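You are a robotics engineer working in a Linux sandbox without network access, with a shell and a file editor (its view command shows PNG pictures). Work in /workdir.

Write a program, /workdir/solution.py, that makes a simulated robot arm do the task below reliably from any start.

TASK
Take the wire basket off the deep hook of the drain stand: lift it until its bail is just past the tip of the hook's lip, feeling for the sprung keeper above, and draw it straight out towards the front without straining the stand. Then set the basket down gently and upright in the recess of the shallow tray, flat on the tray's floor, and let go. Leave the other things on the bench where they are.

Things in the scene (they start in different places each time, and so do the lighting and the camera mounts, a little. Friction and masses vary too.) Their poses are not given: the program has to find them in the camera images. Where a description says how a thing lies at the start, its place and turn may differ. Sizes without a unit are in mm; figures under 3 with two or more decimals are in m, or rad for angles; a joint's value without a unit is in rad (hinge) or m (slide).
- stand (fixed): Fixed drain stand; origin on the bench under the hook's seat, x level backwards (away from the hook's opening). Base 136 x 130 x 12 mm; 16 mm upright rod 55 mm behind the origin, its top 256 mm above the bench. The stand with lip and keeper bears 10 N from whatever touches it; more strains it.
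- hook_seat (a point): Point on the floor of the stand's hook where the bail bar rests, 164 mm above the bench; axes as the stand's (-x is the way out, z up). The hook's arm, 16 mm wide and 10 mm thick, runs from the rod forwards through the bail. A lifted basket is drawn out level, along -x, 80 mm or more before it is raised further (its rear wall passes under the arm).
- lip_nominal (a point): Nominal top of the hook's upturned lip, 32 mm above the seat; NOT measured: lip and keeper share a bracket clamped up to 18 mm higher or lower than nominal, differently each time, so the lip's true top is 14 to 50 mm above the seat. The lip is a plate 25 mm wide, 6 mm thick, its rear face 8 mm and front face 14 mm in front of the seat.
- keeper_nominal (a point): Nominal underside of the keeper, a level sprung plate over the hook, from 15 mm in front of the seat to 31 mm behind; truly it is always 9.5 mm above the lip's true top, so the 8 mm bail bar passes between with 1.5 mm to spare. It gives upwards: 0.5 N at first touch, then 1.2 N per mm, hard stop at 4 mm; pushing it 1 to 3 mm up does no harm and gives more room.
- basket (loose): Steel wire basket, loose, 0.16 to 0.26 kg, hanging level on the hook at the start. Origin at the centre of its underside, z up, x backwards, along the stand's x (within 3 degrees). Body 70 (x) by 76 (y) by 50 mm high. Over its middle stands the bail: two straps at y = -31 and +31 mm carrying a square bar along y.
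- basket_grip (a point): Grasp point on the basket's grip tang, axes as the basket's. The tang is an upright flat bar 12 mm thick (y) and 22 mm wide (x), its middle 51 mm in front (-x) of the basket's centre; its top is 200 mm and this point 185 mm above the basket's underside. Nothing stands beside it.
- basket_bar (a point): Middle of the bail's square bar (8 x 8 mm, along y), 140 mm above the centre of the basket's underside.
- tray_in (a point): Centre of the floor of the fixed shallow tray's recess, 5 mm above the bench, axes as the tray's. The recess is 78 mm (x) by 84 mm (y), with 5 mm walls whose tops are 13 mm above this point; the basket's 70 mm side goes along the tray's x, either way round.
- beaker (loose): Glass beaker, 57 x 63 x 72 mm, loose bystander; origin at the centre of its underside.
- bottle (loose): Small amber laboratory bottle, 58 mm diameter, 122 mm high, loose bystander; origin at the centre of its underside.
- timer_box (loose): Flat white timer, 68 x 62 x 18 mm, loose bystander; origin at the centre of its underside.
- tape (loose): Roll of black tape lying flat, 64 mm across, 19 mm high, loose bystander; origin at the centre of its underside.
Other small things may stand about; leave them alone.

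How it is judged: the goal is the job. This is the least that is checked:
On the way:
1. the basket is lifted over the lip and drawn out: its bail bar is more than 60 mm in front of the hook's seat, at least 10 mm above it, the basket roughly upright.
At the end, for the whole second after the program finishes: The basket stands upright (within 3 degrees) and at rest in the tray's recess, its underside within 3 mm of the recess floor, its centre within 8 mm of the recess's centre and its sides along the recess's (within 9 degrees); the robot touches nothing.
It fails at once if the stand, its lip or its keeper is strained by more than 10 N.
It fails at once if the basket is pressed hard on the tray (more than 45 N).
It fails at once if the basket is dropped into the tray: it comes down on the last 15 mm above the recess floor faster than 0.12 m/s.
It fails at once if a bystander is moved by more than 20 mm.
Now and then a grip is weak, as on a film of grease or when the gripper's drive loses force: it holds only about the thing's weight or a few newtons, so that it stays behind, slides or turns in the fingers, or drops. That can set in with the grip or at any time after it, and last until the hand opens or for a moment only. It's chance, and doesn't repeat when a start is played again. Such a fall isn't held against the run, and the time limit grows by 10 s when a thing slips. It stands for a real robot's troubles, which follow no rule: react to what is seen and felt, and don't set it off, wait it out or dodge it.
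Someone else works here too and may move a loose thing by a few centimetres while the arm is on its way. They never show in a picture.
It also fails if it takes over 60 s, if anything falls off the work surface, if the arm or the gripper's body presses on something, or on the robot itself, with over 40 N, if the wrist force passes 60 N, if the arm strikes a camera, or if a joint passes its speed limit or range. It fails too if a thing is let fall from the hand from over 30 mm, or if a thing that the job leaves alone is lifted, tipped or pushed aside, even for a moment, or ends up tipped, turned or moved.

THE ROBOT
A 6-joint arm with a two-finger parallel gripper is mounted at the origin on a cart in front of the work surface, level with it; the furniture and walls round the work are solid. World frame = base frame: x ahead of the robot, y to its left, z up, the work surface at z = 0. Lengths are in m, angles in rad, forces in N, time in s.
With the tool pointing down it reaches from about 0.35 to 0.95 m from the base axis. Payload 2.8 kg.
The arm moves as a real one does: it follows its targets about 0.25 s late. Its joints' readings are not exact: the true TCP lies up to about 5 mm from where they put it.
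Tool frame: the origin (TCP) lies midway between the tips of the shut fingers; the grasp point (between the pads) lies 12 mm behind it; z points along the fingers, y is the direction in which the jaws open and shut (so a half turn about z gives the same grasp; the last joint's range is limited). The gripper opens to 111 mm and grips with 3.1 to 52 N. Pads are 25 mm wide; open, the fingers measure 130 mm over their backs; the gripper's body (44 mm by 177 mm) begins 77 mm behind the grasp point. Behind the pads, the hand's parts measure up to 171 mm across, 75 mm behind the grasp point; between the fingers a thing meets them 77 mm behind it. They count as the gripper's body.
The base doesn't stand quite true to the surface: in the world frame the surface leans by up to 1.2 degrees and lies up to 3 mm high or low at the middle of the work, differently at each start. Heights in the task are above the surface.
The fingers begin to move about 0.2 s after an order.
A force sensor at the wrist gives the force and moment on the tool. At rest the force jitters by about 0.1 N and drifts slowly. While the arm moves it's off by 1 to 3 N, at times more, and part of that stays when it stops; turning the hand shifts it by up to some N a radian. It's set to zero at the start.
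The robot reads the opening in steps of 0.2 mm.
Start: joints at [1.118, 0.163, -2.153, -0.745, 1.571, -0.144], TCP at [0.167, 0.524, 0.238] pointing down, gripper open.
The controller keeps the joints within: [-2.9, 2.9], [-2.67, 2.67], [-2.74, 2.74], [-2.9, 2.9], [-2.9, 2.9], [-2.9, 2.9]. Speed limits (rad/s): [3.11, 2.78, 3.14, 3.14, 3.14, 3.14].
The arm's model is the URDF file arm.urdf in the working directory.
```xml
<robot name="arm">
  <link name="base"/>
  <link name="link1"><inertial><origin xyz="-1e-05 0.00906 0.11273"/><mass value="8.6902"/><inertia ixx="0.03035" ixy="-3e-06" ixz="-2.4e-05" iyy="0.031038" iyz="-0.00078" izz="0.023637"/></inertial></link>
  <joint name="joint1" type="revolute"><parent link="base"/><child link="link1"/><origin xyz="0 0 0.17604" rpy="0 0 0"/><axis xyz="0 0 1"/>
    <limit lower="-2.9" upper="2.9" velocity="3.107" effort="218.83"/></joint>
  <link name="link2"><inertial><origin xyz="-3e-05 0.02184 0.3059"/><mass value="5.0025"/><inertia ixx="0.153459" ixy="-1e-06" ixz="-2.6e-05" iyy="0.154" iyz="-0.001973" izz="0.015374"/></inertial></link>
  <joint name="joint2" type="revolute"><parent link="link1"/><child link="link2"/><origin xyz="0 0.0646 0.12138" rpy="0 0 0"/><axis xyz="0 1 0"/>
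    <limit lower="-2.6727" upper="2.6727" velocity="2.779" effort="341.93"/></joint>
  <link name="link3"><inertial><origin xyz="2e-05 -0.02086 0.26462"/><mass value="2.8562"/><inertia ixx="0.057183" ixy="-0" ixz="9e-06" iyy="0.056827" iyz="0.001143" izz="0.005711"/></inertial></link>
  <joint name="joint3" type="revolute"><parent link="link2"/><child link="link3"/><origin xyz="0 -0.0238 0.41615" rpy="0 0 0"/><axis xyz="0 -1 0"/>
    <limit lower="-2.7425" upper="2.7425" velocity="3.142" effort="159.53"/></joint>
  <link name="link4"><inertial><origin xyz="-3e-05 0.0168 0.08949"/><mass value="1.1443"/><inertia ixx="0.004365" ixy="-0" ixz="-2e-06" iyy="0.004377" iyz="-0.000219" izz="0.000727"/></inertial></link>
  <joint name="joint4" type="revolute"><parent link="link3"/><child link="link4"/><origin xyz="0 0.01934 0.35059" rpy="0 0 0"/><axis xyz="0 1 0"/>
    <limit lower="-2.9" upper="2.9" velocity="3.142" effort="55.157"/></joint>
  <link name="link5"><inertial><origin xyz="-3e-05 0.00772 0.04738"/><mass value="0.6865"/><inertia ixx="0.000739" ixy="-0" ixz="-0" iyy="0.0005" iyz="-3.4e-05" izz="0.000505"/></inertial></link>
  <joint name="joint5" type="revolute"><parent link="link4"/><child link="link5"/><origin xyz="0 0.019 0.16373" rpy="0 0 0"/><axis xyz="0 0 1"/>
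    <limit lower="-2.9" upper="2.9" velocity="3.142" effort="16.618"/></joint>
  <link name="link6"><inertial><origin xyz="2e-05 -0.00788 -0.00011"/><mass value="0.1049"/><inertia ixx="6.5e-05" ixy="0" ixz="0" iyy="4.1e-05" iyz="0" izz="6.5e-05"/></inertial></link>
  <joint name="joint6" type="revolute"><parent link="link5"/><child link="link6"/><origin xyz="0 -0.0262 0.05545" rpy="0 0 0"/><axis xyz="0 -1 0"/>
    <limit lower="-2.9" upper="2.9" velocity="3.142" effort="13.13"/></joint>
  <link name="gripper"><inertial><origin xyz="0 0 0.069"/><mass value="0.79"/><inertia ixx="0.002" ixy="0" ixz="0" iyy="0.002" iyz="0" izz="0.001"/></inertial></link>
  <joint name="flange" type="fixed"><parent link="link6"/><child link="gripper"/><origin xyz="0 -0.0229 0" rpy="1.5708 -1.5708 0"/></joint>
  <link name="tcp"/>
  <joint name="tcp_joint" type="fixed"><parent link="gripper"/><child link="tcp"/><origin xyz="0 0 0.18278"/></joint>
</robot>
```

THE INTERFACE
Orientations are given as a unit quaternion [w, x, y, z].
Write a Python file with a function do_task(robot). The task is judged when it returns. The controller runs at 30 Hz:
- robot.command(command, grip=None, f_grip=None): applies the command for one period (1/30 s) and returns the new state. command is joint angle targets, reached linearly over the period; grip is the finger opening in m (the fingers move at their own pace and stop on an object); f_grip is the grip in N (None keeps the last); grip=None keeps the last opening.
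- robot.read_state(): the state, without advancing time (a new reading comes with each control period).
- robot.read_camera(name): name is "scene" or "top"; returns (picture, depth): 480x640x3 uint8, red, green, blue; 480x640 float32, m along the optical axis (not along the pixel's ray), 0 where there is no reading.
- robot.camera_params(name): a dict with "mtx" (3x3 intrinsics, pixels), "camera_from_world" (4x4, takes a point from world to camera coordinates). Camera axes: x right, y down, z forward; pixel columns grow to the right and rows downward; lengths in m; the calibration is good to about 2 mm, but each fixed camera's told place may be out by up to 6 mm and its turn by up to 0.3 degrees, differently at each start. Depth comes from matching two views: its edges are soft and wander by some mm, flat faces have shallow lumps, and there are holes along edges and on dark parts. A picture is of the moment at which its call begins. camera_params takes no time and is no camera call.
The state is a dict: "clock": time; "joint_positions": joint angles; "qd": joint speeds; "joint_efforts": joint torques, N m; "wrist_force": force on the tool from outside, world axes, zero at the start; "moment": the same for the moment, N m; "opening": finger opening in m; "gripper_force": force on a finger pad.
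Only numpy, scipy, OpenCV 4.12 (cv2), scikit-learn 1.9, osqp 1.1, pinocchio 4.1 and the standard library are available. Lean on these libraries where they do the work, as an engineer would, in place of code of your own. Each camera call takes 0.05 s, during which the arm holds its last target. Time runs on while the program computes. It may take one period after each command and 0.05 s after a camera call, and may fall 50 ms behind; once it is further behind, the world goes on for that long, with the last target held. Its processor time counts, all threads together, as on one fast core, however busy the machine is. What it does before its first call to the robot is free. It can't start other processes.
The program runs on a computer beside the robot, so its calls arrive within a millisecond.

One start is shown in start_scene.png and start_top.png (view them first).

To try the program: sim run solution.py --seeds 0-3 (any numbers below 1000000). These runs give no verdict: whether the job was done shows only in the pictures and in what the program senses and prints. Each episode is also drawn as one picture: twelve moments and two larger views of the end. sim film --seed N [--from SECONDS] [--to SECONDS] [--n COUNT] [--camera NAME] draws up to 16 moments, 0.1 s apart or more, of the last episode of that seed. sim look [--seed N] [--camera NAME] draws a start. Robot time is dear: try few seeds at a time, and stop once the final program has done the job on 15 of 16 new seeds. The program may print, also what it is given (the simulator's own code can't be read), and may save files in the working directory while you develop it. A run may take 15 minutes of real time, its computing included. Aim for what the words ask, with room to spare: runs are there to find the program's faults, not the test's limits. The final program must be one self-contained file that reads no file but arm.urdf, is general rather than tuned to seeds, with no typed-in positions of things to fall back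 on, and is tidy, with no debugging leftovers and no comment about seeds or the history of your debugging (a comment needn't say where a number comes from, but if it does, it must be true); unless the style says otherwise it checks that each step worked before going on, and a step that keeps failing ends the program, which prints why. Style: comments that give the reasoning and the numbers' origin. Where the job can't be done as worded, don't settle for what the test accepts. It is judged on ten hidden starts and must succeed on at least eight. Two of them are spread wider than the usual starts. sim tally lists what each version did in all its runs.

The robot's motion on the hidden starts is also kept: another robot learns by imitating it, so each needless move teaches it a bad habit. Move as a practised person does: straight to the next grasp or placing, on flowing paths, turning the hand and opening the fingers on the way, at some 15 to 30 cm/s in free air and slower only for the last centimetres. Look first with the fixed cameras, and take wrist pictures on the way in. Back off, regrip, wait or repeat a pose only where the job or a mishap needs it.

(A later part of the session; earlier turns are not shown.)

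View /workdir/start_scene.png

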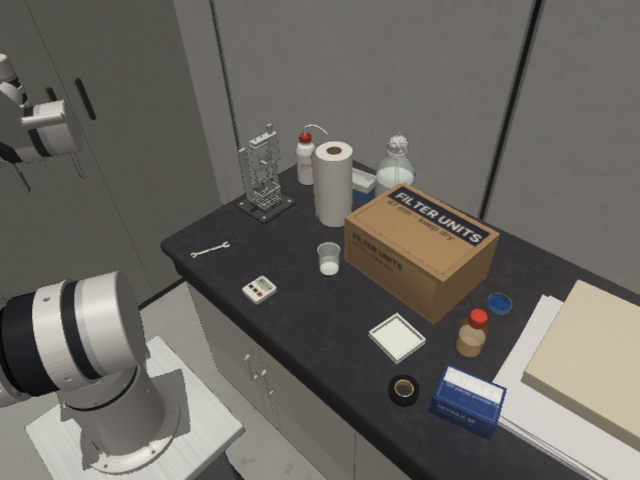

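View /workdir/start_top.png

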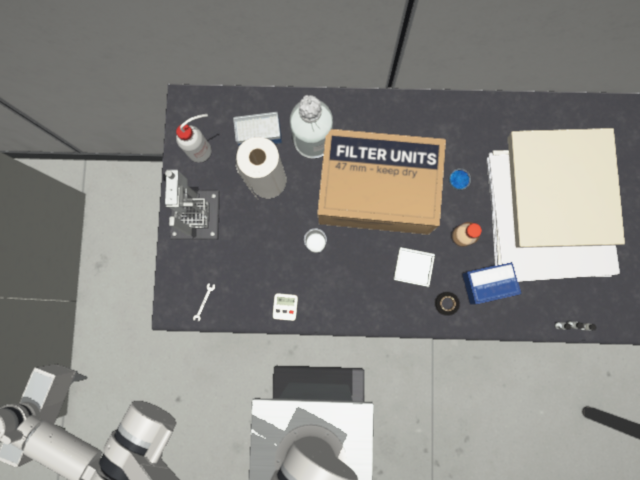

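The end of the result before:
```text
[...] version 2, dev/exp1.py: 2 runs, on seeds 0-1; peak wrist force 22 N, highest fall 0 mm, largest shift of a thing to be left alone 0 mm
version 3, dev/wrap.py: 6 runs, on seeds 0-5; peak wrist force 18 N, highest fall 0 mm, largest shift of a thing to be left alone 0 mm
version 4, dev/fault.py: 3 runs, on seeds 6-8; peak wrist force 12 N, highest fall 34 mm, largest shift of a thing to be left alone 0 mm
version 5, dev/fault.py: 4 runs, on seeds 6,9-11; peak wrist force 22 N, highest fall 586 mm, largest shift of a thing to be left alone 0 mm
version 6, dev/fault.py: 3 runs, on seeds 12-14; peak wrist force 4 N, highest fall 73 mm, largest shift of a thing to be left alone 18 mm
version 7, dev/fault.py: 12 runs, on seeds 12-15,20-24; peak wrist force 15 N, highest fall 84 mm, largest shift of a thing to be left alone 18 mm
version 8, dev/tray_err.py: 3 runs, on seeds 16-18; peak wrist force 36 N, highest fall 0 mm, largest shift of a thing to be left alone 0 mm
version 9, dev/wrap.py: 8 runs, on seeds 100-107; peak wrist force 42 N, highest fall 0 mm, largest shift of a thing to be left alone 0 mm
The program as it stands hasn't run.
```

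```bash
cd /workdir && sed -n 365,780p solution.py
```

```bash
cd /workdir && sed -n 780,1172p solution.py; cat dev/q.py
```

```text
        i, j = self.cells(self.within(points[np.abs(points[:, 2]) < 5 * MM]))
        bench[i, j] = 1
        bench = cv2.morphologyEx(bench, cv2.MORPH_OPEN, np.ones((3, 3), np.uint8))
        cv2.fillConvexPoly(bench, cv2.convexHull(cv2.findNonZero(bench)), 1)
        return cv2.distanceTransform(bench, cv2.DIST_L2, 3) * self.CELL

    def match(self, groups, yaws):
        """Place and yaw at which a template fits best, and the share of it that fits.

        Each group is (xy probes, lowest, highest height), all in mm; groups count equally.
        """
        masks = [((self.z >= low * MM) & (self.z <= high * MM)).astype(np.uint8) for _, low, high in groups]
        pad = 32
        masks = [np.pad(mask, pad) for mask in masks]
        best = (0.0, None)
        for yaw in yaws:
            score = np.zeros(self.SIZE, np.float32)
            for mask, (probes, _, _) in zip(masks, groups):
                offsets = np.rint(probes * MM @ pose(yaw=yaw)[:2, :2].T / self.CELL).astype(int) + pad
                hits = sum(mask[i:i + self.SIZE[0], j:j + self.SIZE[1]] for i, j in offsets)
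                score += hits * np.float32(1 / (len(probes) * len(groups)))
            # Blurring picks the middle of a plateau of equally good places.
            _, top, _, (j, i) = cv2.minMaxLoc(cv2.GaussianBlur(score, (3, 3), 0.6))
            if top > best[0]:
                best = (top, pose([*(self.CORNER + self.CELL * np.array([i, j])), 0], yaw))
        return best[1], best[0]


def outline(x, y, count=5):
    """Points on the sides of a rectangle with half sizes x and y."""
    t = np.linspace(-0.8, 0.8, count)
    return np.vstack([lattice([-x, x], t * y), lattice(t * x, [-y, y])])


# Height templates.  The bands allow for the depth's noise and its rounding of thin parts.
STAND_TEMPLATE = [
    (lattice([-56, -51, -46], [0]), 205, 240),              # tang
    (lattice([-4, 12, 28, 40], [-7, 0, 7]), 190, 250),      # bracket, at any clamp height
    (lattice([53, 57], [0]), 238, 266),                     # rod
    (np.vstack([lattice([-51, -30, 25, 45, 65], [-26, 26]), [[-74, 0], [-28, 0]]]), 0, 150)]
TRAY_TEMPLATE = [
    (outline(42, 44), 9, 24),                               # walls
    (lattice([-24, -8, 8, 24], [-24, -8, 8, 24]), 2, 11),   # floor
    (outline(55, 57), 0, 7)]                                # bench round it


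def bracket_height(points, stand):
    local = apply(inverse(stand), points)
    on_top = (np.abs(local - np.array([18, 0, 220]) * MM) < np.array([20, 7, 30]) * MM).all(1)
    if on_top.sum() < 10:
        raise Failure("the stand's bracket is not in view")
    return np.median(local[on_top, 2])


def basket_skeleton():
    """Centre lines of the basket's parts, with the mean and spread of the depth read behind them.

    Measured: the tang reads true, on its near face; thin parts blur into the background.
    """
    tang = lattice([-51], [0], range(50, 195, 8))
    thin = np.vstack([lattice([0], range(-28, 29, 8), [140]), lattice([0], [-31, 31], range(60, 131, 14)),
                      np.c_[outline(34, 37, 3), np.full(12, 48)]])
    counts = [len(tang), len(thin)]
    return np.vstack([tang, thin]) * MM, np.repeat([-6, 10], counts) * MM, np.repeat([12, 28], counts) * MM


SKELETON, SKELETON_BEHIND, SKELETON_BLUR = basket_skeleton()
# The basket's outermost points: body's corners, bar's ends, tang's foot and top.
HULL = np.vstack([lattice([-35, 35], [-38, 38], [0, 50]), lattice([-4, 4], [-33, 33], [144]),
                  lattice([-62, -40], [-6, 6], [40, 200])]) * MM


def depth_support(views, poses):
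    """For each of a stack of basket poses, how well the depth bears it out (at most 1)."""
    points, support = apply(poses, SKELETON), 0.0
    for view in views:
        pixels, z = view.project(points)
        seen = view.depth_at(pixels)
        off = (seen - z - SKELETON_BEHIND) / SKELETON_BLUR
        eye_z = view.eye()[2]
        raised = eye_z + (points[..., 2] - eye_z) * seen / z > 14 * MM    # not the bench or the stand's base
        # A hole or something in front says little; seeing right through a part speaks against it.
        vote = np.where((seen == 0) | (off < -4), 0.2, raised * np.exp(-off ** 2) - 0.5 * (off > 2))
        support += vote.mean(1) / len(views)
    return support


def resting_poses(middle):
    """Ways for a fallen basket to rest on the bench near a point: upright, propped or lying."""
    # Pitch and roll: upright, with one edge on something flat, lying, and leaning on something taller.
    faces = np.array([(0, 0), (13, 0), (-13, 0), (0, 13), (0, -13),
                      (-34, 0), (108, 0), (0, 93), (0, -93), (-50, 90), (-50, -90),
                      (60, 0), (0, 65), (0, -65), (-35, 60), (-35, -60)]) * DEG
    turned = np.array([pose(yaw=yaw) @ pose(pitch=pitch, roll=roll)
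                       for pitch, roll in faces for yaw in np.arange(0, 360, 12) * DEG])
    turned[:, :2, 3] = middle[:2] - apply(turned, SKELETON).mean(1)[:, :2]
    turned[:, 2, 3] = 4 * MM - apply(turned, HULL)[..., 2].min(1)
    return (around(np.eye(4), 42, 14)[:, None] @ turned).reshape(-1, 4, 4)


def clusters(points):
    """Groups of points that hang together in plan, largest first."""
    labels = DBSCAN(eps=20 * MM, min_samples=6).fit_predict(points[:, :2])
    return sorted((points[labels == k] for k in range(labels.max() + 1)), key=len, reverse=True)


def climb(views, poses, tries):
    """(Pose, score) for the best few unlike candidates.

    Each climbs the depth's support by random steps, and the colour edges finish the fit.
    """
    random = np.random.default_rng(0)
    support, points = depth_support(views, poses), apply(poses, SKELETON[::6])
    for _ in range(tries):
        k = support.argmax()
        support[np.linalg.norm(points - points[k], axis=2).max(1) < 25 * MM] = -np.inf
        T = poses[k]
        for size in (8, 6, 4, 3, 2):
            steps = random.normal(size=(2, 300, 3)) * size
            trials = T @ pose_stack(steps[0] * DEG, steps[1] * MM, SKELETON.mean(0))
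            T = trials[depth_support(views, trials).argmax()]
        yield polish(views, T)


def polish(views, T):
    for _ in range(2):
        T, found = fit_edges(views, BASKET, T, spreads(6, 6, 6, 4, 4, 6))
    return T, found + depth_support(views, T[None])[0]


def search_basket(views, poses):
    """The free basket's pose and score, from many rough candidates."""
    def best(fits):
        return max(fits, key=lambda fit: fit[1])

    fit = best(climb(views, poses, tries=8))
    # The solid tang settles first; the rest may yet be turned about it or slid along it.
    turns, slides = lattice(np.arange(0, 360, 10) * DEG, np.arange(-36, 37, 12) * MM).T
    tang = np.array([TANG_X, 0, 0])
    fit = best([fit, *climb(views, fit[0] @ pose_stack(np.outer(turns, UP), np.outer(slides, UP), tang), tries=4)])
    turns, slides = lattice(np.array([-7, 0, 7]) * DEG, np.array([-10, 0, 10]) * MM).T
    return best(polish(views, T) for T in fit[0] @ pose_stack(np.outer(turns, UP), np.outer(slides, UP), tang))


class Scene:
    """The cameras and what they have found: stand, keeper, tray, basket and obstacles."""

    def __init__(self, robot):
        self.robot = robot
        self.cameras = {}
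        for name in ("scene", "top"):
            params = robot.camera_params(name)
            self.cameras[name] = (params["mtx"], params["camera_from_world"])
        views = scene, top = self.look()
        # The depth's lumps change from picture to picture, so three are averaged.
        depths = np.array([top.depth] + [robot.read_camera("top")[1] for _ in range(2)])
        top.depth = depths.sum(0) / np.maximum((depths > 0).sum(0, dtype=np.float32), 1)

        # Levelling each camera on the bench removes its errors of height and tilt.
        planes = [bench_plane(view) for view in views]
        for view, plane in zip(views, planes):
            view.T = view.T @ plane_frame(plane)
        self.world_from_bench = plane_frame(np.mean(planes, axis=0))

        points = top.cloud().reshape(-1, 3)
        heights = HeightMap(points)
        stand_top, bracket = self.find_stand(top, points, heights)
        tray_top = self.find_tray(top, heights)

        # The scene camera sees both elsewhere: each camera may be out by 6 mm and by 0.3 degrees
        # (7 mm at this range).  It is the one that will watch the hand, so its fits are kept
        # and the top camera is moved to agree with them.
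        self.tray, found = best_fit([scene], TRAY, around(tray_top, 24, 8), spreads(10, 10, 0, 0, 0, 0.5))
        if found < 0.4:
            raise Failure("the scene camera does not see the tray where the top camera does")
        shape = stand_shape(bracket)
        stand, _ = best_fit([scene], shape, around(shifted(stand_top, (self.tray - tray_top)[:3, 3]), 5, 5),
                            spreads(4, 4, 0, 0, 0, 0.5))
        # The truth is likeliest halfway between the two; this stands until the hand is sighted.
        self.likely_error = (stand - stand_top)[:3, 3] / 2
        turn = np.angle(complex(*(stand - self.tray)[:2, 3]) / complex(*(stand_top - tray_top)[:2, 3]))
        scene_from_top = pose(self.tray[:3, 3], turn) @ pose(-tray_top[:3, 3])
        top.T = top.T @ inverse(scene_from_top)
        self.cameras = {"scene": (scene.K, scene.T), "top": (top.K, top.T)}

        self.stand, _ = fit_edges(views, shape, stand, spreads(3, 3, 0, 0, 0, 3), reaches=(2, 1.5, 1.5))
        self.keeper_z = bracket - BRACKET_OVER_KEEPER
        self.basket, _ = fit_edges(views, BASKET, self.stand @ pose(HANGING_Z * UP), spreads(2, 4, 0, 0, 0, 3))
        points = apply(scene_from_top, points)
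        self.heights = HeightMap(points)
        self.forget_basket()
        self.edge_distance = self.heights.distance_from_edge(points)
        self.heights.z[self.edge_distance == 0] = 0    # what stands beside the bench is the arm itself

    def look(self, names=("scene", "top")):
        return [View(*self.robot.read_camera(name), *self.cameras[name]) for name in names]

    @staticmethod
    def find_stand(top, points, heights):
        rough, share = heights.match(STAND_TEMPLATE, np.arange(0, 360, 6) * DEG)
        if share < 0.65:
            raise Failure("no stand with a basket on its hook was found")
        shape = stand_shape(bracket_height(points, rough))
        starts = [T @ pose(yaw=yaw * DEG) for T in around(rough, 3, 6) for yaw in (-3, 3)]
        stand, _ = best_fit([top], shape, starts, spreads(6, 6, 0, 0, 0, 6))
        return stand, bracket_height(points, stand)

    @staticmethod
    def find_tray(top, heights):
        rough, share = heights.match(TRAY_TEMPLATE, np.arange(0, 90, 6) * DEG)
        if share < 0.6:
            raise Failure("the tray was not found")
        # Its sides differ by only 6 mm, so the colour edges decide which of them is x.
        starts = [*around(rough, 4, 4), *around(rough @ pose(yaw=np.pi / 2), 4, 4)]
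        tray, found = best_fit([top], TRAY, starts, spreads(6, 6, 0, 0, 0, 6))
        if found < 0.5:
            raise Failure("the tray's outline is unclear")
        return tray

    @staticmethod
    def low_points(view):
        """What stands on the bench, without the arm and the false points beside depth edges."""
        cloud = view.cloud(stride=2)
        high = (cloud[..., 2] > 0.21).astype(np.uint8)
        depth = view.depth[::2, ::2]
        step = cv2.morphologyEx(depth, cv2.MORPH_GRADIENT, np.ones((2, 2), np.uint8))
        return cloud[(cv2.dilate(high, np.ones((7, 7), np.uint8)) == 0) & (step < 30 * MM) & (depth > 0)]

    def new_points(self, views):
        """Points that stand well above what was there before."""
        points = self.heights.within(np.vstack([self.low_points(view) for view in views]))
        before = self.heights.grown(8 * MM)[self.heights.cells(points)]
        return points[points[:, 2] > before + 15 * MM]

    def update_obstacles(self, views, basket):
        """Add what has moved since the first look; old places stay marked, as the arm hides some."""
        points = self.new_points(views)
        off = np.abs(apply(inverse(basket), points) - np.array([-12, 0, 100]) * MM)
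        self.heights.add(points[(off > np.array([80, 70, 140]) * MM).any(1)])

    def forget_basket(self):
        """Clear the hanging basket from the obstacles, leaving the stand's base plate and bracket."""
        cells = HeightMap.CORNER + HeightMap.CELL * np.indices(HeightMap.SIZE).reshape(2, -1).T
        x, y, _ = apply(inverse(self.stand), np.c_[cells, np.zeros(len(cells))]).T / MM
        basket = (x > -76) & (x < 48) & (np.abs(y) < 54) & ((x < -22) | (np.abs(y) > 22))
        z = self.heights.z.reshape(-1)
        z[basket] = np.minimum(z[basket], STAND_BASE_Z)

    def find_on_hook(self, view):
        """The basket's pose if it hangs level on the hook's arm or on top of its lip, else None."""
        lip_top = self.keeper_z - 9.5 * MM
        places = np.vstack([lattice(range(-4, 33, 4), range(-12, 13, 4), [HANGING_Z / MM]),
                            lattice([-11], range(-12, 13, 4), [(HANGING_Z + lip_top - SEAT_Z) / MM])]) * MM
        poses = self.stand @ pose_stack(0 * places, places)
        support = depth_support([view], poses)
        if support.max() < 0.4:
            return None
        fits = [fit_edges([view], BASKET, T, spreads(3, 3, 0, 0, 0, 3)) for T in poses[np.argsort(-support)[:8]]]
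        return max(fits, key=lambda fit: fit[1] + depth_support([view], fit[0][None])[0])[0]

    def find_basket(self, views, last_pose):
        """The basket's pose and score: on the hook, where it last was, or in whatever is new near there."""
        hanging = self.find_on_hook(views[0])
        if hanging is not None:
            return hanging, 1.0
        poses = [last_pose[None]]
        points = self.new_points(views)
        points = points[np.linalg.norm(points[:, :2] - last_pose[:2, 3], axis=1) < 0.4]
        if len(points) > 20:
            poses += [resting_poses(cluster.mean(0)) for cluster in clusters(points)[:2]]
        return search_basket(views, np.concatenate(poses))


# --------------------------------------------------------------------- arm

HAND_FROM_TOOL = np.diag([1.0, -1.0, -1.0, 1.0])
FLANGE = 182.8 * MM * UP           # in the hand's frame, from arm.urdf
JOINT_RANGE = np.array([2.9, 2.67, 2.74, 2.9, 2.9, 2.9]) - 0.02
MAX_JOINT_STEP = 2.0 * PERIOD      # well under the lowest speed limit, 2.78 rad/s
FREE_SPEED, TURN_SPEED, ACCELERATION = 0.28, 1.2, 0.6
LAG = 0.24                         # measured: the joints follow their targets this late

# Measured by fitting a PI servo to logged joint torques (joints 1 to 4).
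JOINT_FRICTION = np.array([15.0, 23.5, 11.0, 4.0])      # N m
SERVO_GAIN = np.array([2900.0, 4860.0, 2270.0, 770.0])  # N m / rad
SERVO_RESET_TIME = 0.25

MODEL = pin.buildModelFromUrdf("arm.urdf")
DATA = MODEL.createData()
TCP = MODEL.getFrameId("tcp")


def forward(q):
    pin.framesForwardKinematics(MODEL, DATA, q)
    return DATA.oMf[TCP].homogeneous @ HAND_FROM_TOOL


def jacobian(q):
    return pin.computeFrameJacobian(MODEL, DATA, q, TCP, pin.LOCAL_WORLD_ALIGNED)


def solve_joints(T, q):
    """The joint angles near q that put the hand at T (world frame), or None."""
    for _ in range(40):
        now = forward(q)
        error = np.r_[(T - now)[:3, 3], pin.log3(T[:3, :3] @ now[:3, :3].T)]
        if np.abs(error).max() < 1e-6:
            return q if (np.abs(q) < JOINT_RANGE).all() else None
        step = np.linalg.lstsq(jacobian(q), error, rcond=None)[0]
        q = q + step * min(1, 0.3 / np.abs(step).max())
    return None


def bezier(controls, count=80):
    t = np.linspace(0, 1, count)[:, None, None]
    points = np.broadcast_to(np.array(controls), (count, len(controls), 3))
    while points.shape[1] > 1:
        points = (1 - t) * points[:, :-1] + t * points[:, 1:]
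    return points[:, 0]


def line(start, end):
    return np.linspace(start, end, 60)


def arc_lengths(points):
    return np.r_[0, np.cumsum(np.linalg.norm(np.diff(points, axis=0), axis=1))]


def ease(t):
    t = np.clip(t, 0, 1)
    return t * t * (3 - 2 * t)


def turn_share(way):
    """How much of a move's turn is done at a share of its way: it is over before the final descent."""
    return ease((way - 0.04) / 0.81)


class Arm:
    """Moves the hand in the bench frame and keeps the recent wrist readings."""

    def __init__(self, robot, world_from_bench, error):
        self.robot, self.world_from_bench = robot, world_from_bench
        self.bench_from_world = inverse(world_from_bench)
        self.state = robot.read_state()
        self.q = np.array(self.state["joint_positions"])
        self.target = self.bench_from_world @ forward(self.q)
        self.speed = 0.0
        self.error = error                # where the camera sees the hand, less where the joints put it
        self.error_applied = np.zeros(3)
        self.preload, self.preload_time = np.zeros(6), 0.0
        self.wrenches = deque(maxlen=30)
        self.record()

    def record(self):
        R = self.bench_from_world[:3, :3]
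        self.wrenches.append(np.r_[R @ self.state["wrist_force"], R @ self.state["moment"]])

    def wrench(self, count=3, ago=0):
        """Force and moment, averaged over count periods that ended ago periods back."""
        history = list(self.wrenches)
        return np.mean(history[:max(1, len(history) - ago)][-count:], axis=0)

    def force(self, count=3, ago=0):
        return self.wrench(count, ago)[:3]

    def usual(self, count):
        """The median wrench of the last count periods: a baseline that follows the sensor's offset."""
        return np.median(list(self.wrenches)[-count:], axis=0)

    def joint_pose(self):
        return self.bench_from_world @ forward(np.array(self.state["joint_positions"]))

    def hand(self):
        """Where the hand is now, in the same terms as the targets."""
        return shifted(self.joint_pose(), self.error_applied)

    def sight(self, view, steer=True):
        """Measure the hand in a picture just taken; with steer, later targets allow for the error."""
        by_joints = self.joint_pose()
        seen = fit_hand(view, shifted(by_joints, self.error))
        error = self.error if seen is None else (seen - by_joints)[:3, 3]
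        if steer:
            self.error = error
        return shifted(by_joints, error)

    def joints_for(self, T):
        return solve_joints(self.world_from_bench @ shifted(T, -self.error_applied), self.q)

    def wrist_points(self, T):
        """Points along the forearm and wrist with the hand at T, or None if T is hardly in reach."""
        q = self.joints_for(T)
        if q is None or (np.abs(q) > JOINT_RANGE - 0.04).any():
            return None
        forward(q)
        joints = apply(self.bench_from_world, np.array([DATA.oMi[k].translation for k in (3, 4, 5, 6)]))
        return np.linspace(joints[:-1], joints[1:], 6).reshape(-1, 3)

    def step(self, T=None, **grip):
        """One control period towards T (by default, hold)."""
        T = self.target if T is None else T
        # A new sighting is blended in at 30 mm/s so that the path has no jump.
        self.error_applied += np.clip(self.error - self.error_applied, -MM, MM)
        goal = self.joints_for(T)
        if goal is None:
            raise Failure("the path leaves the arm's reach")
        self.speed = np.linalg.norm((T - self.target)[:3, 3]) / PERIOD
        self.target = T
        for q in np.linspace(self.q, goal, 2 + int(np.abs(goal - self.q).max() / MAX_JOINT_STEP))[1:]:
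            fade = np.exp((self.preload_time - self.state["clock"]) / SERVO_RESET_TIME)
            self.state = self.robot.command(q + self.preload * fade, **grip)
            self.record()
        self.q = goal

    def hold(self, seconds, **grip):
```

```text
    def hold(self, seconds, **grip):
        for _ in range(max(1, round(seconds / PERIOD))):
            self.step(**grip)

    def brake(self, coast=0.0):
        """Stop short: put the target, which runs ahead of the hand, back to all but a share of its lead."""
        self.step(shifted(self.target, (1 - coast) * (self.hand() - self.target)[:3, 3]))
        self.speed = 0.0

    def take_up_friction(self, direction):
        """Wind up the joints' servos for a move in this direction.

        A joint that has to reverse sticks until its integrator has crossed the
        friction band, and the hand strays by 2 to 3 mm meanwhile (measured), which
        is all the room there is at the hook.  A target offset of torque / gain that
        fades with the servo's reset time makes just that torque step, without motion.
        """
        q = np.array(self.state["joint_positions"])
        rates = np.linalg.solve(jacobian(q), np.r_[self.world_from_bench[:3, :3] @ direction, 0, 0, 0])[:4]
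        present = (self.state["joint_efforts"] - pin.computeGeneralizedGravity(MODEL, DATA, q))[:4]
        change = JOINT_FRICTION * np.sign(rates) - np.clip(present, -JOINT_FRICTION, JOINT_FRICTION)
        moving = np.abs(rates) > 0.15     # rad per metre; the others hardly turn
        self.preload[:4], self.preload_time = moving * change / SERVO_GAIN, self.state["clock"]

    def course(self, points, speed=FREE_SPEED, end_speed=0.0, facing=None, turned=None):
        """Hand poses, one per period, along a dense polyline, from the present speed to end_speed.

        speed is a limit, or one for each point.  The hand turns to the rotation of
        the pose `facing`; turned is the share of that turn done at each point.
        """
        s = arc_lengths(points) + np.arange(len(points)) * 1e-9
        start = self.target[:3, :3]
        turn = np.zeros(3) if facing is None else turn_between(self.target, facing)
        if turned is None:
            turned = turn_share(s / s[-1])
        v = np.minimum(speed, TURN_SPEED / (np.gradient(turned, s) * np.linalg.norm(turn) + 1e-6))
        v[0], v[-1] = min(v[0], self.speed), min(v[-1], end_speed)
        # The fastest profile under these limits that keeps within the acceleration.
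        reach = 2 * ACCELERATION * s
        v = np.sqrt(np.maximum(0, np.minimum(np.minimum.accumulate(v ** 2 - reach) + reach,
                                             np.minimum.accumulate((v ** 2 + reach)[::-1])[::-1] - reach)))
        t = np.r_[0, np.cumsum(2 * np.diff(s) / (v[1:] + v[:-1] + 1e-9))]
        for now in np.linspace(0, t[-1], 1 + max(1, round(t[-1] / PERIOD)))[1:]:
            T = pose([np.interp(now, t, column) for column in points.T])
            T[:3, :3] = start @ pin.exp3(turn * np.interp(now, t, turned))
            yield T

    def straight(self, by, *args, **options):
        here = self.target[:3, 3]
        return self.course(line(here, here + by), *args, **options)

    def swing(self, poses, speed):
        """A course through hand poses that turn evenly about one axis."""
        return self.course(np.array([T[:3, 3] for T in poses]), speed, facing=poses[-1],
                           turned=np.linspace(0, 1, len(poses)))

    def follow(self, poses, until=None, **grip):
        """Run through the poses; returns True if until() cut the move short."""
        for T in poses:
            self.step(T, **grip)
            if until is not None and until():
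                # From speed, a dead stop would overshoot and swing back.
                self.brake(coast=0.5 if self.speed > 0.04 else 0.0)
                return True
        return False


# --------------------------------------------------------------------- job

# The fingertips go 36 mm down the tang: a long bearing holds the off-centre weight better.
GRASP = pose([TANG_X, 0, TANG_TOP - 36 * MM])
PADS = 14 * MM                     # the middle of the contact, above the TCP
JAW_ROOM = 38 * MM                 # 19 mm a side covers the cameras' and joints' errors before sighting
GRIP_FORCE = 50.0
ABOVE_TANG = 52 * MM               # from the grasp to 16 mm over the tang's top
KEEPER_RATE = 1.2 / MM
KEEPER_PRESS = 1.9                 # N: 1.2 mm up, midway between the lip (-1.5) and the hard stop (+4)
FEEL_SPEED = 6 * MM                # the lag then carries the bar on by only 1.4 mm
DRAW_LENGTH = 90 * MM              # 80 are needed for the rear wall to pass the hook
LIFT_OFF = 28 * MM                 # over the tray and the flat bystanders, 19 mm at most
HOVER_Z = 45 * MM                  # the basket's underside when it is measured over the tray
LEAST_MOMENT = 0.045               # N m: two thirds of the least measured on a firm grip
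ATTEMPTS = 5

# What must clear the bench's things: the basket's floor and hull, and the gripper's body and fingers.
BASKET_SWEEP = np.vstack([lattice(np.linspace(-35, 35, 4), np.linspace(-38, 38, 4), [0]) * MM, HULL])
BODY_SWEEP = lattice([-22, 22], np.linspace(-88, 88, 7), [89, 183]) * MM
FINGER_SWEEP = lattice([-12, 12], [-38, 38], [0, 45]) * MM

# How the basket can move in the jaws (in the hand's frame): pitch about the pads, slide, shift.
SLIPS = lattice(range(-36, 37, 3), range(-8, 9, 4), range(-36, 7, 6))
SLIPS = pose_stack(np.outer(SLIPS[:, 0] * DEG, [0, 1, 0]), np.insert(SLIPS[:, 1:] * MM, 1, 0, axis=1), PADS * UP)


def grasp_choices():
    """(Hand's pose on the basket, thickness between the jaws, handicap), the plain grasp first.

    The slanted ones, also across the tang's width, serve a basket that has toppled; the
    low ones serve when its tang points at the arm's base and the top is too near to reach.
    """
    choices = [(GRASP @ pose(yaw=yaw), 12 * MM, 0.0) for yaw in (0, np.pi)]
    for z, quarter, slant in itertools.product((180, 130, 85), range(4), (-80, -65, -50, -35, 35, 50, 65, 80)):
        across_width = quarter % 2 == 1
        if z == 180 or across_width and abs(slant) > 50:    # else the hand would foul tang or bail
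            hand = pose([TANG_X, 0, z * MM], quarter * np.pi / 2, slant * DEG) @ pose(-PADS * UP)
            choices.append((hand, (22 if across_width else 12) * MM, 0.3 + 1.3 * abs(slant) * DEG + (z < 180)))
    return choices


def righting(basket, drift):
    """Poses that turn a lifted basket upright about its body's middle, which drifts away from the base."""
    share = np.linspace(0, 1, 37)
    turns = np.outer(share, turn_between(basket, levelled(basket)))
    poses = basket @ pose_stack(turns, 0 * turns, 25 * MM * UP)
    lowest = apply(poses, HULL)[..., 2].min(1)
    poses[:, 2, 3] += lowest[0] - lowest + 15 * MM * share
    poses[:, :2, 3] += np.outer(np.minimum(2 * share, 1) * drift, basket[:2, 3] / np.linalg.norm(basket[:2, 3]))
    return poses


class Job:
    def __init__(self, robot):
        self.scene = Scene(robot)
        self.arm = Arm(robot, self.scene.world_from_bench, self.scene.likely_error)
        self.basket = self.scene.basket     # its pose while it is not held
        self.in_hand = None                 # its pose in the hand's frame while it is
        self.thickness = 12 * MM            # of the tang, between the jaws
        self.empty = np.zeros(6)            # wrist reading just before the fingers closed
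        self.aim = np.zeros(3)              # correction to the tray's place, learnt by touch
        self.last_check = -np.inf           # when the camera last checked the grip

    def run(self):
        for _ in range(ATTEMPTS):
            try:
                hooked = self.on_hook(self.basket)
                self.grasp(hooked)
                if hooked:
                    self.unhook()
                else:
                    self.pick_up()
                self.deliver(hooked)
            except Mishap as mishap:
                self.report(mishap)
                self.make_safe()
            self.release()
            self.locate_basket()
            if self.in_tray(self.basket):
                return
        raise Failure(f"the basket is not in the tray after {ATTEMPTS} attempts")

    def report(self, what):
        print(f"{self.arm.state['clock']:.1f} s: {what}")

    # -- where the basket is

    def bar_on_stand(self, basket):
        """The middle of the bail's bar in the stand's frame."""
        return apply(inverse(self.scene.stand) @ basket, BAR)

    def on_hook(self, basket):
        """Whether the bar is over the hook or its lip, whose front face is 14 mm before the seat."""
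        x, y, z = self.bar_on_stand(basket)
        return -14 * MM - BAR_HALF < x < 45 * MM and abs(y) < 30 * MM and z > SEAT_Z - BAR_HALF

    def in_tray(self, basket):
        """Flat in the recess; on a wall it would stand 13 mm higher or lean by 10 degrees."""
        local = inverse(shifted(self.scene.tray, self.aim)) @ basket
        return (np.linalg.norm(local[:2, 3]) < 8 * MM and abs(local[2, 3] - TRAY_FLOOR) < 5 * MM
                and tilt_of(local) < 4.5 * DEG and abs(wrapped(yaw_of(local), np.pi)) < 9 * DEG)

    def locate_basket(self):
        """Find the basket after letting go; if the arm hides it, draw the hand back and look again."""
        arm, scene = self.arm, self.scene
        views = scene.look(["scene"])
        basket, found = fit_edges(views, BASKET, self.basket, spreads(2, 2, 2, 1, 1, 2))
        score = found + depth_support(views, basket[None])[0]
        if score > 0.6 and self.in_tray(basket):
            self.basket = basket
            return
        # In a wide search, false fits have scored up to 0.77 and unhidden true ones from 0.9 (measured).
        basket, score = scene.find_basket(views + scene.look(["top"]), self.basket)
        if score < 0.85:
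            hand = arm.target[:3, 3]
            aside = np.r_[-np.sign(hand[1]) * 0.15 * np.cross(UP, hand)[:2] / np.linalg.norm(hand[:2]), 0]
            arm.follow(arm.course(bezier([hand, hand + 0.1 * UP, hand + 0.1 * UP + aside])))
            arm.hold(LAG)
            basket, score = scene.find_basket(scene.look(), self.basket)
        if score < 0.8:
            raise Failure("the basket cannot be found")
        self.basket = basket

    # -- the basket in the hand

    def held(self):
        return self.arm.hand() @ self.in_hand

    def lowest_point(self):
        return apply(self.held(), HULL)[:, 2].min()

    def gripping(self):
        return abs(self.arm.state["opening"] - self.thickness) < 4 * MM

    def grip_moment(self, count, ago=0):
        """The moment about the jaws' axis with which a firmly held basket hangs (positive)."""
        axis = self.arm.target[:3, 1]
        sense = np.sign(np.cross((self.arm.target @ self.in_hand - self.arm.target)[:3, 3], -UP) @ axis)
        return sense * (self.arm.wrench(count, ago) - self.empty)[3:] @ axis

    def measure_in_hand(self, steer=False, margin=0.17):
        """The basket's pose in the hand, from one scene picture that shows both.

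        A slipped pose is believed if it scores `margin` more than the expected one; without
        any slip, a wrong fit has scored up to 0.12 more (measured).
        """
        views = self.scene.look(["scene"])
        self.last_check = self.arm.state["clock"]
        hand = self.arm.sight(views[0], steer)

        def fit(start, spread):
            basket, found = fit_edges(views, HELD_BASKET, start, spread)
            return basket, found + depth_support(views, basket[None])[0]

        # The jaws fix all but sliding and pitching in their plane; the small spreads
        # in y and roll cover the error of the hand's own measurement.
        basket, score = fit(hand @ self.in_hand, spreads(2.5, 1, 2, 0.3, 1, 0.5))
        candidates = hand @ SLIPS @ self.in_hand
        starts = candidates[np.argsort(-depth_support(views, candidates))[:5]]
        slipped, slipped_score = max((fit(T, spreads(5, 1.5, 5, 0.4, 3, 0.5)) for T in starts), key=lambda f: f[1])
        if max(score, slipped_score) < 0.55:    # hidden; even in shadow a true fit scores about 0.7
            return self.in_hand
        return inverse(hand) @ (slipped if slipped_score > score + margin else basket)

    def has_slipped(self):
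        """Ask the scene camera whether the basket has moved in the jaws (over 9 mm anywhere)."""
        seen = self.measure_in_hand()
        return np.linalg.norm(apply(seen, HULL) - apply(self.in_hand, HULL), axis=1).max() > 9 * MM

    def grip_lost(self):
        """A watch for moves with the basket: have the pads lost it, or their force, or its moment?

        The sensor's errors in motion are as large as that moment, so the camera has the last word.
        """
        if not self.gripping() or self.arm.state["gripper_force"] < GRIP_FORCE / 2:
            return True
        now, before = self.grip_moment(4), self.grip_moment(10, ago=6)
        # Its zero holds only until the hand turns; after that only a sudden drop counts.
        suspect = (before > LEAST_MOMENT and now < min(0.4 * before, before - LEAST_MOMENT)
                   or now < LEAST_MOMENT / 2 and self.on_hook(self.held()))
        return suspect and self.arm.state["clock"] > self.last_check + 0.25 and self.has_slipped()

    # -- grasping

    def clearance(self, hand):
        """How far hand and wrist stay over the bench's things; -inf out of reach."""
        wrist, heights = self.arm.wrist_points(hand), self.scene.heights
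        if wrist is None:
            return -np.inf
        # 50 mm is allowed for the radius of the arm's links.
        parts = [(apply(hand, np.vstack([BODY_SWEEP, FINGER_SWEEP])), 6 * MM), (wrist - 50 * MM * UP, 50 * MM)]
        return min((points[:, 2] - heights.grown(margin)[heights.cells(points)]).min() for points, margin in parts)

    def turn_to(self, hand):
        return np.linalg.norm(turn_between(self.arm.target, hand))

    def over_tray(self, in_hand, z):
        """The hand's pose for an upright basket over the recess, whichever way round is nearer."""
        tray = shifted(self.scene.tray, self.aim)
        options = [tray @ pose(z * UP, yaw) @ inverse(in_hand) for yaw in (0, np.pi)]
        options = [T for T in options if self.arm.joints_for(T) is not None]
        if not options:
            raise Failure("the tray is out of the arm's reach")
        return min(options, key=lambda T: self.turn_to(T) + 100 * max(0, 15 * MM - self.clearance(T)))

    def choose_grasp(self, hooked):
        """The hand's pose, the basket's pose once gripped, and the thickness between the jaws."""
        basket, choices = self.basket, grasp_choices()
        if hooked:    # the jaws will square the basket to the stand, as the way out needs
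            basket = pose(apply(basket, GRASP[:3, 3]), yaw_of(self.scene.stand)) @ inverse(GRASP)
            choices = choices[:2]
        options = [(basket @ on_basket, thickness, handicap) for on_basket, thickness, handicap in choices]
        options.sort(key=lambda o: o[2] + 1.2 * tilt_of(o[0]) + 0.15 * self.turn_to(o[0]))
        for hand, thickness, _ in options:
            if self.arm.joints_for(hand) is None:
                continue
            if hooked:
                return hand, basket, thickness
            if (tilt_of(hand) < 60 * DEG and self.clearance(hand) > 3 * MM
                    and self.plan_righting(shifted(basket, LIFT_OFF * UP), inverse(hand) @ basket) is not None):
                return hand, basket, thickness
        raise Failure("the basket's tang cannot be reached")

    def grasp(self, hooked):
        arm = self.arm
        goal, basket, self.thickness = self.choose_grasp(hooked)
        axis, opening = goal[:3, 2], self.thickness + JAW_ROOM
        start, above = arm.target[:3, 3], goal[:3, 3] + ABOVE_TANG * axis
        distance = np.linalg.norm(above - start)
        if distance > 12 * MM or self.turn_to(goal) > 10 * DEG:
            # An arc that comes down along the tang, from the side away from the stand's bracket.
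            crest = above + min(0.2 * distance, 35 * MM) * axis
            front = crest - hooked * min(0.2 * distance, 50 * MM) * basket[:3, 0]
            front[2] = max(front[2], start[2])
            rising = start + (front - start) * [0.2, 0.2, 1.0]
            arm.follow(arm.course(bezier([start, rising, front, crest, above]), end_speed=0.06, facing=goal),
                       grip=opening)
        arm.follow(arm.course(line(arm.target[:3, 3], above - 12 * MM * axis), 0.06, end_speed=0.06, facing=goal),
                   grip=opening)

        # The hand, a quarter second behind its target, is now some 2 cm short of the tang.
        views = self.scene.look(["scene"])
        arm.sight(views[0])
        elsewhere = depth_support(views, around(self.basket, 40, 5)).max()
        if elsewhere > depth_support(views, self.basket[None])[0] + 0.25:
            raise Mishap("the basket has been moved")
        before = arm.force(8)
        if arm.follow(arm.straight(goal[:3, 3] - arm.target[:3, 3], 0.08),
                      until=lambda: (arm.force(2) - before) @ axis > 4):
            raise Mishap("the fingers met something on the way down")

        # While the hand arrives and the fingers close in, see whether a bystander has been moved.
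        arm.hold(0.1, grip=self.thickness + 14 * MM, f_grip=GRIP_FORCE)
        self.scene.update_obstacles(self.scene.look(), self.basket)
        self.close_fingers()
        self.in_hand = inverse(goal) @ basket
        self.in_hand[[0, 2], 3] = (inverse(arm.hand()) @ basket)[[0, 2], 3]

    def close_fingers(self):
        """Close gently while the hand begins to rise.

        The joints' reversal, which takes about 0.5 s (measured), is then over
        before the basket is gripped and cannot press it on the hook.
        """
        arm = self.arm
        arm.take_up_friction(UP)
        arm.brake(coast=0.6)
        for tick in range(45):
            gap = 14 * MM - 2 * MM * max(0, tick - 3)
            if arm.state["opening"] > self.thickness + 10 * MM:
                self.empty = arm.wrench(6)
            arm.step(shifted(arm.target, FEEL_SPEED * PERIOD * UP),
                     grip=self.thickness + gap if gap > -6 * MM else 0.0)
            if gap <= -6 * MM and arm.state["gripper_force"] > 1 and self.gripping():
                return
        raise Mishap("the fingers did not close on the tang")

    # -- off the hook

    def bar_top(self):
        return apply(self.held(), BAR)[2] + BAR_HALF

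    def unhook(self):
        arm, out = self.arm, -self.scene.stand[:3, 0]

        # Briskly to 5 mm under where the keeper was seen, easing 2 mm back from the lip.
        rise = max(self.scene.keeper_z - 5 * MM - self.bar_top() - (arm.target - arm.hand())[2, 3], 2 * MM)
        points = line(arm.target[:3, 3], arm.target[:3, 3] + rise * UP - 2 * MM * out)
        s = arc_lengths(points)
        limit = np.minimum(0.05, np.minimum(0.015 + 5 * s, 0.01 + 4 * (s[-1] - s)))

        def hindered():
            # 6.5 N is the heaviest basket and a keeper near its stop.
            lifted = arm.hand()[2, 3] > points[0, 2] + 6 * MM
            return arm.force(2)[2] - self.empty[2] < -6.5 or lifted and self.grip_lost()

        if arm.follow(arm.course(points, limit, end_speed=FEEL_SPEED), until=hindered):
            raise Mishap("the basket slipped or caught on the way up")

        # Only a push that lasts once the hand is at rest proves that the bar is over the lip.
        for _ in range(4):
            hanging = self.feel_for_keeper()
            arm.take_up_friction(out)
            arm.hold(0.1)
            if self.has_slipped():
                raise Mishap("the basket has slipped in the fingers")
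            arm.hold(0.07)
            if self.empty[2] - hanging[2] < 0.7:    # then the push may be the weight, 1.6 N or more
                raise Mishap("the basket's weight was not in the hand")
            pressed = hanging[2] - arm.force(3)[2]
            if pressed > 1.1:
                break
            arm.take_up_friction(UP)
        else:
            raise Mishap("the keeper was not felt for certain")

        self.draw_out(hanging, pressed)

    def draw_out(self, hanging, pressed):
        """Straight out, trimming the height to the keeper's force; slowly until the bar is past the lip."""
        arm, out = self.arm, -self.scene.stand[:3, 0]
        start, behind = arm.target[:3, 3], self.bar_on_stand(self.held())[0]
        points = line(start, start + (DRAW_LENGTH + behind) * out)
        s = arc_lengths(points)
        points[:, 2] += np.clip((KEEPER_PRESS - pressed) / KEEPER_RATE, -2 * MM, MM) * ease(s / (4 * MM))
from k import *
import glob
ims=[]
for f in sorted(glob.glob('../data/r*.pkl')):
    d=pickle.load(open(f,'rb'));P=d['pics'];n=f.split('/r')[-1][:-4]
    idx=[i for i,p in enumerate(P) if p[1]=='locate_basket' and p[0]=='top']
    if not idx or n<'14078' or n in('14248_10','14711_658') or (len(sys.argv)>1 and n not in sys.argv):continue
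    J,V,last=setup(n);sc=J.scene
    for i in (idx[1:] if n=="14420_295" else idx):
        V=[View(*P[k][3],*sc.cameras[P[k][0]]) for k in(i-1,i)]
        if sc.find_on_hook(V[0]) is not None:continue
        t=time.process_time();B,s=sc.find_basket(V,last);print(n,i,'%.2f'%s,B[:3,3],pin.rpy.matrixToRpy(B[:3,:3])/DEG,'%.2fs'%(time.process_time()-t))
        im=draw(V[0],[(BASKET,B)],apply(B,np.array([-.02,0,.08])),(65,60),2);cv2.putText(im,'%s %.2f'%(n,s),(3,14),0,.5,(0,255,255));ims.append(im)
ims+=[ims[0]*0]*(-len(ims)%6);cv2.imwrite('../pics/a.png',np.vstack([np.hstack(ims[i:i+6]) for i in range(0,len(ims),6)]))
```

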